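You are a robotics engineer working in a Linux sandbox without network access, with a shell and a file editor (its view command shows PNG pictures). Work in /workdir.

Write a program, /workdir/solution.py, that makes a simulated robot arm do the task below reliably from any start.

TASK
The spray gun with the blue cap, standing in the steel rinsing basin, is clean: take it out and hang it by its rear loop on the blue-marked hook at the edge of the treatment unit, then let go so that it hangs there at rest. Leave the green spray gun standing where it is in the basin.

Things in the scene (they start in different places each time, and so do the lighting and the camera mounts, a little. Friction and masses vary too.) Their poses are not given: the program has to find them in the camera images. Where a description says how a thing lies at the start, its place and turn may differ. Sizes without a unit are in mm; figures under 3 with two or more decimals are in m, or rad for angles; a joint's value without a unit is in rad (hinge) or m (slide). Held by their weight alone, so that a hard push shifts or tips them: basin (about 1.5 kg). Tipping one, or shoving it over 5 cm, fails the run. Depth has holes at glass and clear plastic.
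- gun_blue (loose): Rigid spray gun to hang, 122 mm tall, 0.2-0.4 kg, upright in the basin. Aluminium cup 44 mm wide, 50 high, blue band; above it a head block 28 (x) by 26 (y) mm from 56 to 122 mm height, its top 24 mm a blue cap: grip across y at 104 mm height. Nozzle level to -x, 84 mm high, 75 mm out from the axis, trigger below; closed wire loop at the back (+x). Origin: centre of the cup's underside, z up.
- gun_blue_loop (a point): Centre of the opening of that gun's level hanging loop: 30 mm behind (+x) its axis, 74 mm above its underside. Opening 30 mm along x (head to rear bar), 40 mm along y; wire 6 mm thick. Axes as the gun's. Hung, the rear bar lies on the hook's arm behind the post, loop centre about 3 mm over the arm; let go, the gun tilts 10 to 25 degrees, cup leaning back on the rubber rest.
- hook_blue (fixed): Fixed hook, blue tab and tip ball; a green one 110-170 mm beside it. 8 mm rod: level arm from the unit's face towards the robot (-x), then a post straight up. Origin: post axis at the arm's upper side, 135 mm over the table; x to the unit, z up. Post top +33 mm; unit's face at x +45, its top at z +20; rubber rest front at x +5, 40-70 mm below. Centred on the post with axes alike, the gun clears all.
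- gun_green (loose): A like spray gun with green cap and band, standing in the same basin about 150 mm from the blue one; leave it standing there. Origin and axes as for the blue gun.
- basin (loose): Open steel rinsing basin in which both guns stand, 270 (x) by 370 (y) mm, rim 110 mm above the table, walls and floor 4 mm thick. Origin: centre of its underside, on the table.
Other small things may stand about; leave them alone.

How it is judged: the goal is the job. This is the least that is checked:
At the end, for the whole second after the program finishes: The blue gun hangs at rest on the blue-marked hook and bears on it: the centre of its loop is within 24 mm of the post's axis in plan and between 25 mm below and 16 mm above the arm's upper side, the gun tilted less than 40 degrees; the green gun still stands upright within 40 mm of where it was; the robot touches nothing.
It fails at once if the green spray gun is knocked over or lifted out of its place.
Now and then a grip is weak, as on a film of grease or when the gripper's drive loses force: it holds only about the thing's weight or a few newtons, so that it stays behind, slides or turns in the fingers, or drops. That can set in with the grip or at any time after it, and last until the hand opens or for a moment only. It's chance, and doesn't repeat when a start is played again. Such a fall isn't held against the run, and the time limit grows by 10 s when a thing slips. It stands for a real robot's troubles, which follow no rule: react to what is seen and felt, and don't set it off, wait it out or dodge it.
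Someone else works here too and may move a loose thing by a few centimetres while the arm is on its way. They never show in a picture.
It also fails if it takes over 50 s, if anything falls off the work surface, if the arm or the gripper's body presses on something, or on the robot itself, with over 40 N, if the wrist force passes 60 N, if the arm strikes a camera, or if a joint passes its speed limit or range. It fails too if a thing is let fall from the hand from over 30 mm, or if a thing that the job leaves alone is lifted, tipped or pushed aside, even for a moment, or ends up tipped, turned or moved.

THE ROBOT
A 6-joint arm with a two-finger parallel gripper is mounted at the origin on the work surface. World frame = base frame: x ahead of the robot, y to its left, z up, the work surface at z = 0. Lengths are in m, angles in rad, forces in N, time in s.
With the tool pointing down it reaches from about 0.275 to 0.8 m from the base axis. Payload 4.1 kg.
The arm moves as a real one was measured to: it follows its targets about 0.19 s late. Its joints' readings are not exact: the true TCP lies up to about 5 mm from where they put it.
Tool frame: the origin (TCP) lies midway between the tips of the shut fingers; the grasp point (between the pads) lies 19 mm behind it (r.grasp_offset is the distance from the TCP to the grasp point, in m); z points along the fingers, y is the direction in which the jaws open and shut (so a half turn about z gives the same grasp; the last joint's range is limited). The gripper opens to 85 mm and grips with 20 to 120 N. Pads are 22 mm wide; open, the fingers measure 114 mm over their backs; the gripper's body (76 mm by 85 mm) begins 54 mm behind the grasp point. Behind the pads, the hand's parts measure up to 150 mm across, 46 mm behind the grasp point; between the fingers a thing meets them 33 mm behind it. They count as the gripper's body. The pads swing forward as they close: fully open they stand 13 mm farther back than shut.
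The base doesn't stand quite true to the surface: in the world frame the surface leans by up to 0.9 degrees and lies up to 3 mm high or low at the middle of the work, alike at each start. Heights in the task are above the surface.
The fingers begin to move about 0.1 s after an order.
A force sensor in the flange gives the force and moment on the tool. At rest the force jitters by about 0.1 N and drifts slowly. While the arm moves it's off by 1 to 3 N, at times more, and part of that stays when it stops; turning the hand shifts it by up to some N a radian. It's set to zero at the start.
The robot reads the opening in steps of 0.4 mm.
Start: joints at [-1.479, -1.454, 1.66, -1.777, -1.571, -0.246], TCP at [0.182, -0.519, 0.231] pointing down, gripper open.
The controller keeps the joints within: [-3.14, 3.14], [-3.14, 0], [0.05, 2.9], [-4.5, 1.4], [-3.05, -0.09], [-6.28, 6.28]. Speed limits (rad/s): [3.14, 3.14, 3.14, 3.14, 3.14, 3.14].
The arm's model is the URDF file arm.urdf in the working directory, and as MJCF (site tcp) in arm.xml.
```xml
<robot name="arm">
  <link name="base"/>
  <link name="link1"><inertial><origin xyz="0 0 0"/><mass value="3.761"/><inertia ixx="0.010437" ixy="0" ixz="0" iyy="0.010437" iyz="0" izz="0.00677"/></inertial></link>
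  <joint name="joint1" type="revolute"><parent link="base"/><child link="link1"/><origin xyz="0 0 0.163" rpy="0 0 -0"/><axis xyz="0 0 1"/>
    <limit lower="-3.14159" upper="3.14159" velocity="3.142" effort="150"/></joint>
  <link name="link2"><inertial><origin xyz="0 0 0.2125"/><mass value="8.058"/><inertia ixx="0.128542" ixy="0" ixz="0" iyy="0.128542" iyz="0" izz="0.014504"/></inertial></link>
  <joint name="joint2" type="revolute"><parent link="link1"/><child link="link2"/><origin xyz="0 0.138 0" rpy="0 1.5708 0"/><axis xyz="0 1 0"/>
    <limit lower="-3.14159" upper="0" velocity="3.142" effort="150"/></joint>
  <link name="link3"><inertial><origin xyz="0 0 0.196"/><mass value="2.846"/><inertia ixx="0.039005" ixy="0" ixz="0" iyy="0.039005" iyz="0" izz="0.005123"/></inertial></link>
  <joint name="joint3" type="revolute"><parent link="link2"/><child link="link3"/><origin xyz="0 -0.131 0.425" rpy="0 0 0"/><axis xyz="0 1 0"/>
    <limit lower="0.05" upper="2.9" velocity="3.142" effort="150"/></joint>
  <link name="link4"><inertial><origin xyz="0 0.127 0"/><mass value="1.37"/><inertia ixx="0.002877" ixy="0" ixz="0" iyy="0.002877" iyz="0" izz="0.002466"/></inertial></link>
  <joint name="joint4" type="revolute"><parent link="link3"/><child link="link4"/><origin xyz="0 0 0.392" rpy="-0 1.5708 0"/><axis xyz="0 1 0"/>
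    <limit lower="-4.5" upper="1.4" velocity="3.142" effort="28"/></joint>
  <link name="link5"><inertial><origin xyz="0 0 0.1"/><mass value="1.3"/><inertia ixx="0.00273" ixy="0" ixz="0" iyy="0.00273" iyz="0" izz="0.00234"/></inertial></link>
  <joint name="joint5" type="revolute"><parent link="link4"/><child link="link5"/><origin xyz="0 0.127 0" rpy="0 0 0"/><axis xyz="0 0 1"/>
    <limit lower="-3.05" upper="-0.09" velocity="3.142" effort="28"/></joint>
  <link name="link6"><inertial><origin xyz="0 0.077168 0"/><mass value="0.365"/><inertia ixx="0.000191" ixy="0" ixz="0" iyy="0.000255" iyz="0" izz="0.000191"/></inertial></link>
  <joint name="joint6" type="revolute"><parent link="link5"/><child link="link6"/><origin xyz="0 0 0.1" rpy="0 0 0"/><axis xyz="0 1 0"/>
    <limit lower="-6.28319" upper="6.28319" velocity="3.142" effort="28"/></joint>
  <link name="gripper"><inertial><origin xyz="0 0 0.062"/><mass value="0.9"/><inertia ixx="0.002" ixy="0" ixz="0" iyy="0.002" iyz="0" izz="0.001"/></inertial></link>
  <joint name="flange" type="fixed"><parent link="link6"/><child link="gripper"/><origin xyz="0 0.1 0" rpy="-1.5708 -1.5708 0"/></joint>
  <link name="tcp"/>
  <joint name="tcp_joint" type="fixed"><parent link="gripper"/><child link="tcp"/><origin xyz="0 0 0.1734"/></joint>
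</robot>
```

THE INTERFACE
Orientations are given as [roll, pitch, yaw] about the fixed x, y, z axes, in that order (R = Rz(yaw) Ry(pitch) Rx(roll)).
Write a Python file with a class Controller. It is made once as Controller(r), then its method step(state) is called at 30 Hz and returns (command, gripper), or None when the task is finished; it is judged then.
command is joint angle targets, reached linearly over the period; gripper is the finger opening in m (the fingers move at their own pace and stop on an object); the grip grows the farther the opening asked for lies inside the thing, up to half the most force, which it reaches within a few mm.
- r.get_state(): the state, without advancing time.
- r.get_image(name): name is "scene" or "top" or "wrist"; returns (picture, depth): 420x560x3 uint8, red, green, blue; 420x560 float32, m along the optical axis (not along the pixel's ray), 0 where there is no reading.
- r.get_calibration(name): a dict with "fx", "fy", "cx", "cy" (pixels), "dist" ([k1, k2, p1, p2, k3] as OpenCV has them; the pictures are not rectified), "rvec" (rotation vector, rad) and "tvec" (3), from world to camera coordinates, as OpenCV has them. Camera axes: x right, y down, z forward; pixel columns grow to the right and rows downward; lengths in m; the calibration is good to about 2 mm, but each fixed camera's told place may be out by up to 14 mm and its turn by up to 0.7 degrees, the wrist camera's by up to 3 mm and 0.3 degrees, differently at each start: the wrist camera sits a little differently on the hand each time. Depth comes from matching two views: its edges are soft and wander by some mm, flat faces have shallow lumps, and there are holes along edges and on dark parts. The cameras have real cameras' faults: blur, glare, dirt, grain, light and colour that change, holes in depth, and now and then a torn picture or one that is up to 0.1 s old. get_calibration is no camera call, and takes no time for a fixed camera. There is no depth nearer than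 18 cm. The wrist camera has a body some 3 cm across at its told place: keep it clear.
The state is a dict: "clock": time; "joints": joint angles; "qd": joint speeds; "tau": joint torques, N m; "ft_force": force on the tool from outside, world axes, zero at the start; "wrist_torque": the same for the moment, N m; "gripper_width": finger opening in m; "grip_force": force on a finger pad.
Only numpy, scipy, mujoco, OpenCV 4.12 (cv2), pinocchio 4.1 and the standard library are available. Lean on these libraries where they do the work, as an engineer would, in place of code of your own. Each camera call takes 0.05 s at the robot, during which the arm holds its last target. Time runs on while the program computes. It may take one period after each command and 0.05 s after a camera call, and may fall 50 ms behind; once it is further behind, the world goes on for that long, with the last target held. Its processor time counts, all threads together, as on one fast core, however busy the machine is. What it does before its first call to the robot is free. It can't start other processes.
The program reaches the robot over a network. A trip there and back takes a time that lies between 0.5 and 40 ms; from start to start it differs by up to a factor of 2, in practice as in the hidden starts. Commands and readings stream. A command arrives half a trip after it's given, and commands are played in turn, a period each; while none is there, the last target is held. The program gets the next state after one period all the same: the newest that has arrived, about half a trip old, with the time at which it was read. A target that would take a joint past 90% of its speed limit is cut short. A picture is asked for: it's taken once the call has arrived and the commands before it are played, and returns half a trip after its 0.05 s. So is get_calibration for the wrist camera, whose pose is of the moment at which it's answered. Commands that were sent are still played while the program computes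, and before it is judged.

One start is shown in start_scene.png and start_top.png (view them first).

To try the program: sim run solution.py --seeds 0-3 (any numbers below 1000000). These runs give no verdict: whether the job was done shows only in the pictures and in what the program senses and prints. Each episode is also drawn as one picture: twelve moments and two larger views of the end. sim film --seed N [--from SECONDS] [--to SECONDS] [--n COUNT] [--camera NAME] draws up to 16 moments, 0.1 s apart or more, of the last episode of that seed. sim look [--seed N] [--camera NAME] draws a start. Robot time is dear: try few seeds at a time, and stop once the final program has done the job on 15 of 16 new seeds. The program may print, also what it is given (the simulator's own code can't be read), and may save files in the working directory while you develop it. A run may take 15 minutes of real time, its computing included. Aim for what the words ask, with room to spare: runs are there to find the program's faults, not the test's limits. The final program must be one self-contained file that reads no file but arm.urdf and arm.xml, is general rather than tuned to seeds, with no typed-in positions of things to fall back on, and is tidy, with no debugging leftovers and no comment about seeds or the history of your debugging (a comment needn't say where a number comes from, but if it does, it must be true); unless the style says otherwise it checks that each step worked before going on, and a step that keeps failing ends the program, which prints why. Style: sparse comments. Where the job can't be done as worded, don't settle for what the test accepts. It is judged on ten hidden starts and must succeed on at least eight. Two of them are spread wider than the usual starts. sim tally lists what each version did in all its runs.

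View /workdir/start_scene.png

View /workdir/start_top.png

```bash
cd /workdir; ls -la; cat arm.xml; sim --help; nproc; which python python3
```

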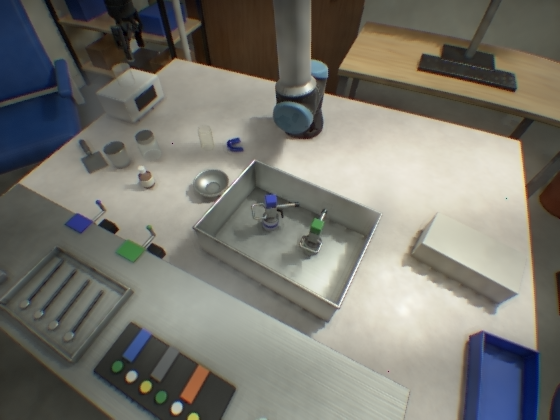

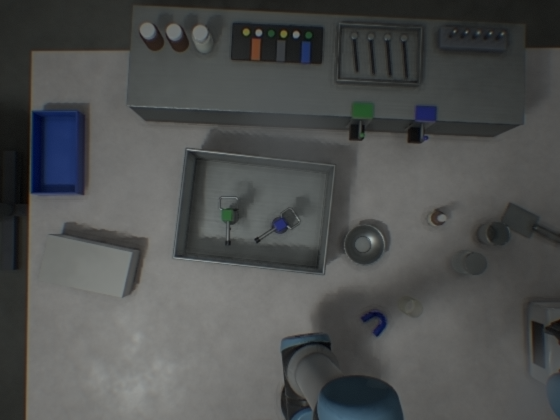

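```text
total 512
drwxr-xr-x  3 agent agent   4096 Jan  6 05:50 .
drwxr-xr-x 23 root  root    4096 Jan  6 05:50 ..
-rw-r--r--  1 agent agent   2853 Jan  1  1970 arm.urdf
-rw-r--r--  1 agent agent   1908 Jan  1  1970 arm.xml
drwxr-xr-x  2 agent agent   4096 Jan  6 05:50 pics
-rw-r--r--  1 agent agent 279291 Jan  1  1970 start_scene.png
-rw-r--r--  1 agent agent 218853 Jan  1  1970 start_top.png
<mujoco model="arm">
  <compiler angle="radian" eulerseq="XYZ"/>
  <worldbody>
    <body name="link1" pos="0 0 0.163" euler="0 0 -0">
      <joint name="joint1" axis="0 0 1" range="-3.14159 3.14159" armature="2.92"/>
      <inertial pos="0 0 0" mass="3.761" fullinertia="0.010437 0.010437 0.00677 0 0 0"/>
      <body name="link2" pos="0 0.138 0" euler="0 1.5708 0">
        <joint name="joint2" axis="0 1 0" range="-3.14159 0" armature="2.92"/>
        <inertial pos="0 0 0.2125" mass="8.058" fullinertia="0.128542 0.128542 0.014504 0 0 0"/>
        <body name="link3" pos="0 -0.131 0.425" euler="0 0 0">
          <joint name="joint3" axis="0 1 0" range="0.05 2.9" armature="2.59"/>
          <inertial pos="0 0 0.196" mass="2.846" fullinertia="0.039005 0.039005 0.005123 0 0 0"/>
          <body name="link4" pos="0 0 0.392" euler="-0 1.5708 0">
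            <joint name="joint4" axis="0 1 0" range="-4.5 1.4" armature="0.302"/>
            <inertial pos="0 0.127 0" mass="1.37" fullinertia="0.002877 0.002877 0.002466 0 0 0"/>
            <body name="link5" pos="0 0.127 0" euler="0 0 0">
              <joint name="joint5" axis="0 0 1" range="-3.05 -0.09" armature="0.297"/>
              <inertial pos="0 0 0.1" mass="1.3" fullinertia="0.00273 0.00273 0.00234 0 0 0"/>
              <body name="link6" pos="0 0 0.1" euler="0 0 0">
                <joint name="joint6" axis="0 1 0" range="-6.28319 6.28319" armature="0.292"/>
                <inertial pos="0 0.077168 0" mass="0.365" fullinertia="0.000191 0.000255 0.000191 0 0 0"/>
                <body name="gripper" pos="0 0.1 0" euler="-1.5708 -1.5708 0">
                  <inertial pos="0 0 0.062" mass="0.9" diaginertia="0.002 0.002 0.001"/>
                  <site name="tcp" pos="0 0 0.1734"/>
                </body>
              </body>
            </body>
          </body>
        </body>
      </body>
    </body>
  </worldbody>
</mujoco>usage: sim [-h] {run,look,film,tally} ...

positional arguments:
  {run,look,film,tally}

options:
  -h, --help            show this help message and exit
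4
/bin/python
/bin/python3
```

```bash
cd /workdir; for c in run look film tally; do sim $c --help; done; python -c "import cv2,scipy,mujoco,pinocchio;print('ok')"; python -c "import matplotlib"; for s in 1 2 3; do sim look --seed $s; done; ls pics
```

```text
usage: sim run [-h] [--seeds SEEDS] [--film] program

positional arguments:
  program

options:
  -h, --help     show this help message and exit
  --seeds SEEDS
  --film
usage: sim look [-h] [--seed SEED] [--camera CAMERA]

options:
  -h, --help       show this help message and exit
  --seed SEED
  --camera CAMERA
usage: sim film [-h] [--seed SEED] [--from START] [--to STOP] [--n N]
                [--camera CAMERA]

options:
  -h, --help       show this help message and exit
  --seed SEED
  --from START
  --to STOP
  --n N
  --camera CAMERA
usage: sim tally [-h] [program]

positional arguments:
  program

options:
  -h, --help  show this help message and exit
ok
picture: /workdir/pics/look_1.png
picture: /workdir/pics/look_2.png
picture: /workdir/pics/look_3.png
look_1.png
look_2.png
look_3.png
Traceback (most recent call last):
  File "<string>", line 1, in <module>
    import matplotlib
ModuleNotFoundError: No module named 'matplotlib'
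```

View /workdir/pics/look_1.png

View /workdir/pics/look_2.png

View /workdir/pics/look_3.png

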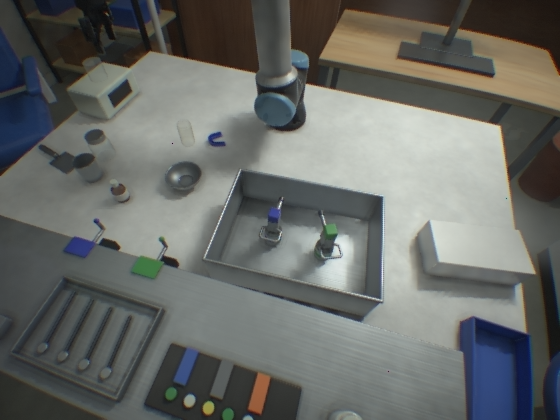

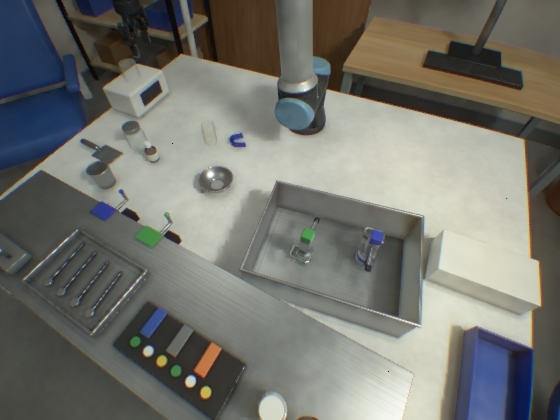

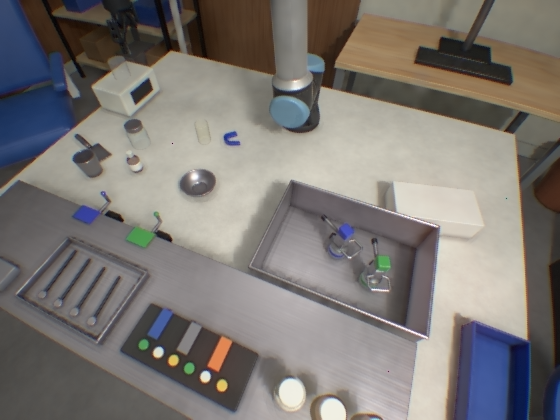

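```bash
mkdir -p /workdir/dev /workdir/data; cd /workdir; cat > dev/cap.py <<'E'
import numpy as np, pickle, time, os
class Controller:
    def __init__(s,r):
        s.r=r
        print([a for a in dir(r) if not a.startswith('_')], r.grasp_offset)
    def step(s,st):
        d={'st':st}
        for n in ('top','scene','wrist'):
            d[n]=(*s.r.get_image(n), s.r.get_calibration(n)); print(n,d[n][2])
        print(st)
        pickle.dump(d,open('data/cap_%d.pkl'%(time.time()*1000),'wb'))
        return None
E
sim run dev/cap.py --seeds 0-5; ls data pics
```

```text
seed 0: ran (1.58 s)
  peaks (forces smoothed over 0.04 s; joint_speed as a share of its limit): {'wrist_N': 0.02, 'joint_speed': 0.0}
  printed:
    ['PlanningError', 'get_calibration', 'get_image', 'get_state', 'grasp_offset'] 0.0187
    top {'fx': 468.57124999999996, 'fy': 468.57124999999996, 'cx': 279.5, 'cy': 209.5, 'dist': array([0., 0., 0., 0., 0.]), 'rvec': array([ 2.1666927 , -2.19536906,  0.08102821]), 'tvec': array([0.0880248 , 0.52149269, 1.23570706])}
    scene {'fx': 284.7075, 'fy': 283.535, 'cx': 263.12875, 'cy': 215.7475, 'dist': array([ 0.023, -0.038,  0.   ,  0.   ,  0.   ]), 'rvec': array([ 1.46632297,  2.3202748 , -0.67510812]), 'tvec': array([ 0.12464334, -0.35337245,  1.07725599])}
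    wrist {'fx': 430.5, 'fy': 430.5, 'cx': 279.58750000000003, 'cy': 182.8125, 'dist': array([ 0.16, -0.22,  0.  ,  0.  ,  0.  ]), 'rvec': array([-0.51504663,  3.02071481,  0.43096193]), 'tvec': array([-0.00869395,  0.49113515,  0.53171636])}
    {'clock': 0.0, 'joints': array([-1.479108, -1.4535  ,  1.660008, -1.777296, -1.5708  , -0.246108]), 'qd': array([ 6.23683098e-04, -1.59224574e-04, -1.41397590e-03,  1.95134479e-04,
           -1.33768652e-03, -1.68563708e-05]), 'tau': array([-3.14937966e-01, -2.79696472e+01, -2.26562846e+01, -2.54401383e+00,
           -3.10665801e-02,  1.28999644e-02]), 'ft_force': array([0., 0., 0.]), 'wrist_torque': array([-6.46389343e-05, -9.09490456e-04,  5.50160235e-04]), 'grip_force': 0.0, 'gripper_width': 0.085352}
seed 1: ran (1.58 s)
  peaks (forces smoothed over 0.04 s; joint_speed as a share of its limit): {'wrist_N': 0.02, 'joint_speed': 0.0}
  printed:
    ['PlanningError', 'get_calibration', 'get_image', 'get_state', 'grasp_offset'] 0.0187
    top {'fx': 468.57124999999996, 'fy': 468.57124999999996, 'cx': 279.5, 'cy': 209.5, 'dist': array([0., 0., 0., 0., 0.]), 'rvec': array([ 2.15010248, -2.19483917,  0.08258176]), 'tvec': array([0.11397907, 0.50489677, 1.24752786])}
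    scene {'fx': 284.7075, 'fy': 283.535, 'cx': 263.12875, 'cy': 215.7475, 'dist': array([ 0.023, -0.038,  0.   ,  0.   ,  0.   ]), 'rvec': array([ 1.54061173,  2.24793583, -0.67140214]), 'tvec': array([ 0.08583077, -0.37131482,  1.04701011])}
    wrist {'fx': 430.5, 'fy': 430.5, 'cx': 279.58750000000003, 'cy': 182.8125, 'dist': array([ 0.16, -0.22,  0.  ,  0.  ,  0.  ]), 'rvec': array([-0.51504663,  3.02071481,  0.43096193]), 'tvec': array([-0.00869175,  0.49113607,  0.53171369])}
    {'clock': 0.0, 'joints': array([-1.479096, -1.4535  ,  1.659996, -1.777308, -1.5708  , -0.246096]), 'qd': array([-3.08712050e-06,  2.82604718e-04, -1.28029662e-03,  5.34631993e-04,
            4.06419360e-04,  7.73983710e-04]), 'tau': array([-3.07914401e-01, -2.80121186e+01, -2.26402544e+01, -2.53920389e+00,
            4.72394217e-03,  3.01057769e-02]), 'ft_force': array([0., 0., 0.]), 'wrist_torque': array([0.01054151, 0.00702727, 0.00397216]), 'grip_force': 0.0, 'gripper_width': 0.085352}
seed 2: ran (1.55 s)
  peaks (forces smoothed over 0.04 s; joint_speed as a share of its limit): {'wrist_N': 0.02, 'joint_speed': 0.0}
  printed:
    ['PlanningError', 'get_calibration', 'get_image', 'get_state', 'grasp_offset'] 0.0187
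    top {'fx': 468.57124999999996, 'fy': 468.57124999999996, 'cx': 279.5, 'cy': 209.5, 'dist': array([0., 0., 0., 0., 0.]), 'rvec': array([ 2.19914653, -2.17405544,  0.11350542]), 'tvec': array([0.07523956, 0.52651964, 1.26497342])}
    scene {'fx': 284.7075, 'fy': 283.535, 'cx': 263.12875, 'cy': 215.7475, 'dist': array([ 0.023, -0.038,  0.   ,  0.   ,  0.   ]), 'rvec': array([ 1.45762545,  2.32505975, -0.7175624 ]), 'tvec': array([ 0.14518378, -0.36233277,  1.07339421])}
    wrist {'fx': 430.5, 'fy': 430.5, 'cx': 279.58750000000003, 'cy': 182.8125, 'dist': array([ 0.16, -0.22,  0.  ,  0.  ,  0.  ]), 'rvec': array([-0.51504662,  3.02071494,  0.43096209]), 'tvec': array([-0.008691  ,  0.49113875,  0.53171199])}
    {'clock': 0.0, 'joints': array([-1.479096, -1.4535  ,  1.660008, -1.777296, -1.5708  , -0.246096]), 'qd': array([-1.16113568e-04, -2.83281605e-04,  7.00470147e-05,  8.99371164e-04,
           -3.27543194e-05, -6.83308444e-04]), 'tau': array([-3.14821613e-01, -2.80406684e+01, -2.26575503e+01, -2.54465951e+00,
           -2.81276981e-02, -2.33859999e-02]), 'ft_force': array([0., 0., 0.]), 'wrist_torque': array([-0.00016182,  0.00153145,  0.00115486]), 'grip_force': 0.0, 'gripper_width': 0.085352}
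seed 3: ran (1.55 s)
  peaks (forces smoothed over 0.04 s; joint_speed as a share of its limit): {'wrist_N': 0.02, 'joint_speed': 0.0}
  printed:
    ['PlanningError', 'get_calibration', 'get_image', 'get_state', 'grasp_offset'] 0.0187
    top {'fx': 468.57124999999996, 'fy': 468.57124999999996, 'cx': 279.5, 'cy': 209.5, 'dist': array([0., 0., 0., 0., 0.]), 'rvec': array([ 2.21582489, -2.16422595,  0.04821712]), 'tvec': array([0.08962021, 0.49955416, 1.27512831])}
    scene {'fx': 284.7075, 'fy': 283.535, 'cx': 263.12875, 'cy': 215.7475, 'dist': array([ 0.023, -0.038,  0.   ,  0.   ,  0.   ]), 'rvec': array([ 1.49101009,  2.30723183, -0.70048763]), 'tvec': array([ 0.13547582, -0.37067689,  1.07186058])}
    wrist {'fx': 430.5, 'fy': 430.5, 'cx': 279.58750000000003, 'cy': 182.8125, 'dist': array([ 0.16, -0.22,  0.  ,  0.  ,  0.  ]), 'rvec': array([-0.51504662,  3.02071494,  0.43096209]), 'tvec': array([-0.00869319,  0.49113698,  0.53171495])}
    {'clock': 0.0, 'joints': array([-1.479096, -1.4535  ,  1.659996, -1.777296, -1.5708  , -0.246096]), 'qd': array([-0.00026538,  0.00057569, -0.00040713,  0.00107979, -0.000761  ,
           -0.00047046]), 'tau': array([-3.41929714e-01, -2.80886349e+01, -2.26648470e+01, -2.50832279e+00,
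           -1.28439093e-02, -4.70015861e-03]), 'ft_force': array([0., 0., 0.]), 'wrist_torque': array([-0.00829875,  0.00129981,  0.00632634]), 'grip_force': 0.0, 'gripper_width': 0.085352}
seed 4: ran (1.58 s)
  peaks (forces smoothed over 0.04 s; joint_speed as a share of its limit): {'wrist_N': 0.02, 'joint_speed': 0.0}
  printed:
    ['PlanningError', 'get_calibration', 'get_image', 'get_state', 'grasp_offset'] 0.0187
    top {'fx': 468.57124999999996, 'fy': 468.57124999999996, 'cx': 279.5, 'cy': 209.5, 'dist': array([0., 0., 0., 0., 0.]), 'rvec': array([ 2.17146367, -2.1558846 ,  0.07458489]), 'tvec': array([0.10374624, 0.51844447, 1.24075806])}
    scene {'fx': 284.7075, 'fy': 283.535, 'cx': 263.12875, 'cy': 215.7475, 'dist': array([ 0.023, -0.038,  0.   ,  0.   ,  0.   ]), 'rvec': array([ 1.49901089,  2.25568269, -0.72954463]), 'tvec': array([ 0.08651534, -0.33127008,  1.09619155])}
    wrist {'fx': 430.5, 'fy': 430.5, 'cx': 279.58750000000003, 'cy': 182.8125, 'dist': array([ 0.16, -0.22,  0.  ,  0.  ,  0.  ]), 'rvec': array([-0.51504663,  3.02071481,  0.43096193]), 'tvec': array([-0.00869095,  0.49113515,  0.53171319])}
    {'clock': 0.0, 'joints': array([-1.479096, -1.4535  ,  1.659996, -1.777296, -1.5708  , -0.246096]), 'qd': array([ 7.13907172e-05,  3.37457079e-04, -7.64124307e-04,  1.67783018e-04,
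           -1.00027682e-03,  1.98742096e-04]), 'tau': array([-3.20470050e-01, -2.80657984e+01, -2.26649921e+01, -2.53181545e+00,
           -5.70931455e-02, -1.77791797e-02]), 'ft_force': array([0., 0., 0.]), 'wrist_torque': array([ 0.00147213, -0.00275338,  0.01288446]), 'grip_force': 0.0, 'gripper_width': 0.085352}
seed 5: ran (1.57 s)
  peaks (forces smoothed over 0.04 s; joint_speed as a share of its limit): {'wrist_N': 0.02, 'joint_speed': 0.0}
  printed:
    ['PlanningError', 'get_calibration', 'get_image', 'get_state', 'grasp_offset'] 0.0187
    top {'fx': 468.57124999999996, 'fy': 468.57124999999996, 'cx': 279.5, 'cy': 209.5, 'dist': array([0., 0., 0., 0., 0.]), 'rvec': array([ 2.16720034, -2.21365517,  0.09453617]), 'tvec': array([0.09358153, 0.50388565, 1.24401206])}
    scene {'fx': 284.7075, 'fy': 283.535, 'cx': 263.12875, 'cy': 215.7475, 'dist': array([ 0.023, -0.038,  0.   ,  0.   ,  0.   ]), 'rvec': array([ 1.44569833,  2.33568154, -0.68842422]), 'tvec': array([ 0.15625549, -0.35976259,  1.06711033])}
    wrist {'fx': 430.5, 'fy': 430.5, 'cx': 279.58750000000003, 'cy': 182.8125, 'dist': array([ 0.16, -0.22,  0.  ,  0.  ,  0.  ]), 'rvec': array([-0.51504635,  3.02071488,  0.43096221]), 'tvec': array([-0.00869247,  0.49113833,  0.53171383])}
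    {'clock': 0.0, 'joints': array([-1.479096, -1.4535  ,  1.659996, -1.777308, -1.5708  , -0.246108]), 'qd': array([ 4.16734552e-04,  1.07938461e-03, -9.48197823e-04, -2.36604811e-04,
           -3.02605357e-04, -3.11070563e-05]), 'tau': array([-3.17266360e-01, -2.81251598e+01, -2.26974329e+01, -2.51688731e+00,
           -6.57860543e-02,  1.50234078e-02]), 'ft_force': array([0., 0., 0.]), 'wrist_torque': array([-0.01239989, -0.00436118, -0.00105788]), 'grip_force': 0.0, 'gripper_width': 0.085352}
6 run
data:
cap_1799214714143.pkl
cap_1799214714204.pkl
cap_1799214714301.pkl
cap_1799214715997.pkl
cap_1799214720138.pkl
cap_1799214720200.pkl

pics:
look_1.png
look_2.png
look_3.png
```

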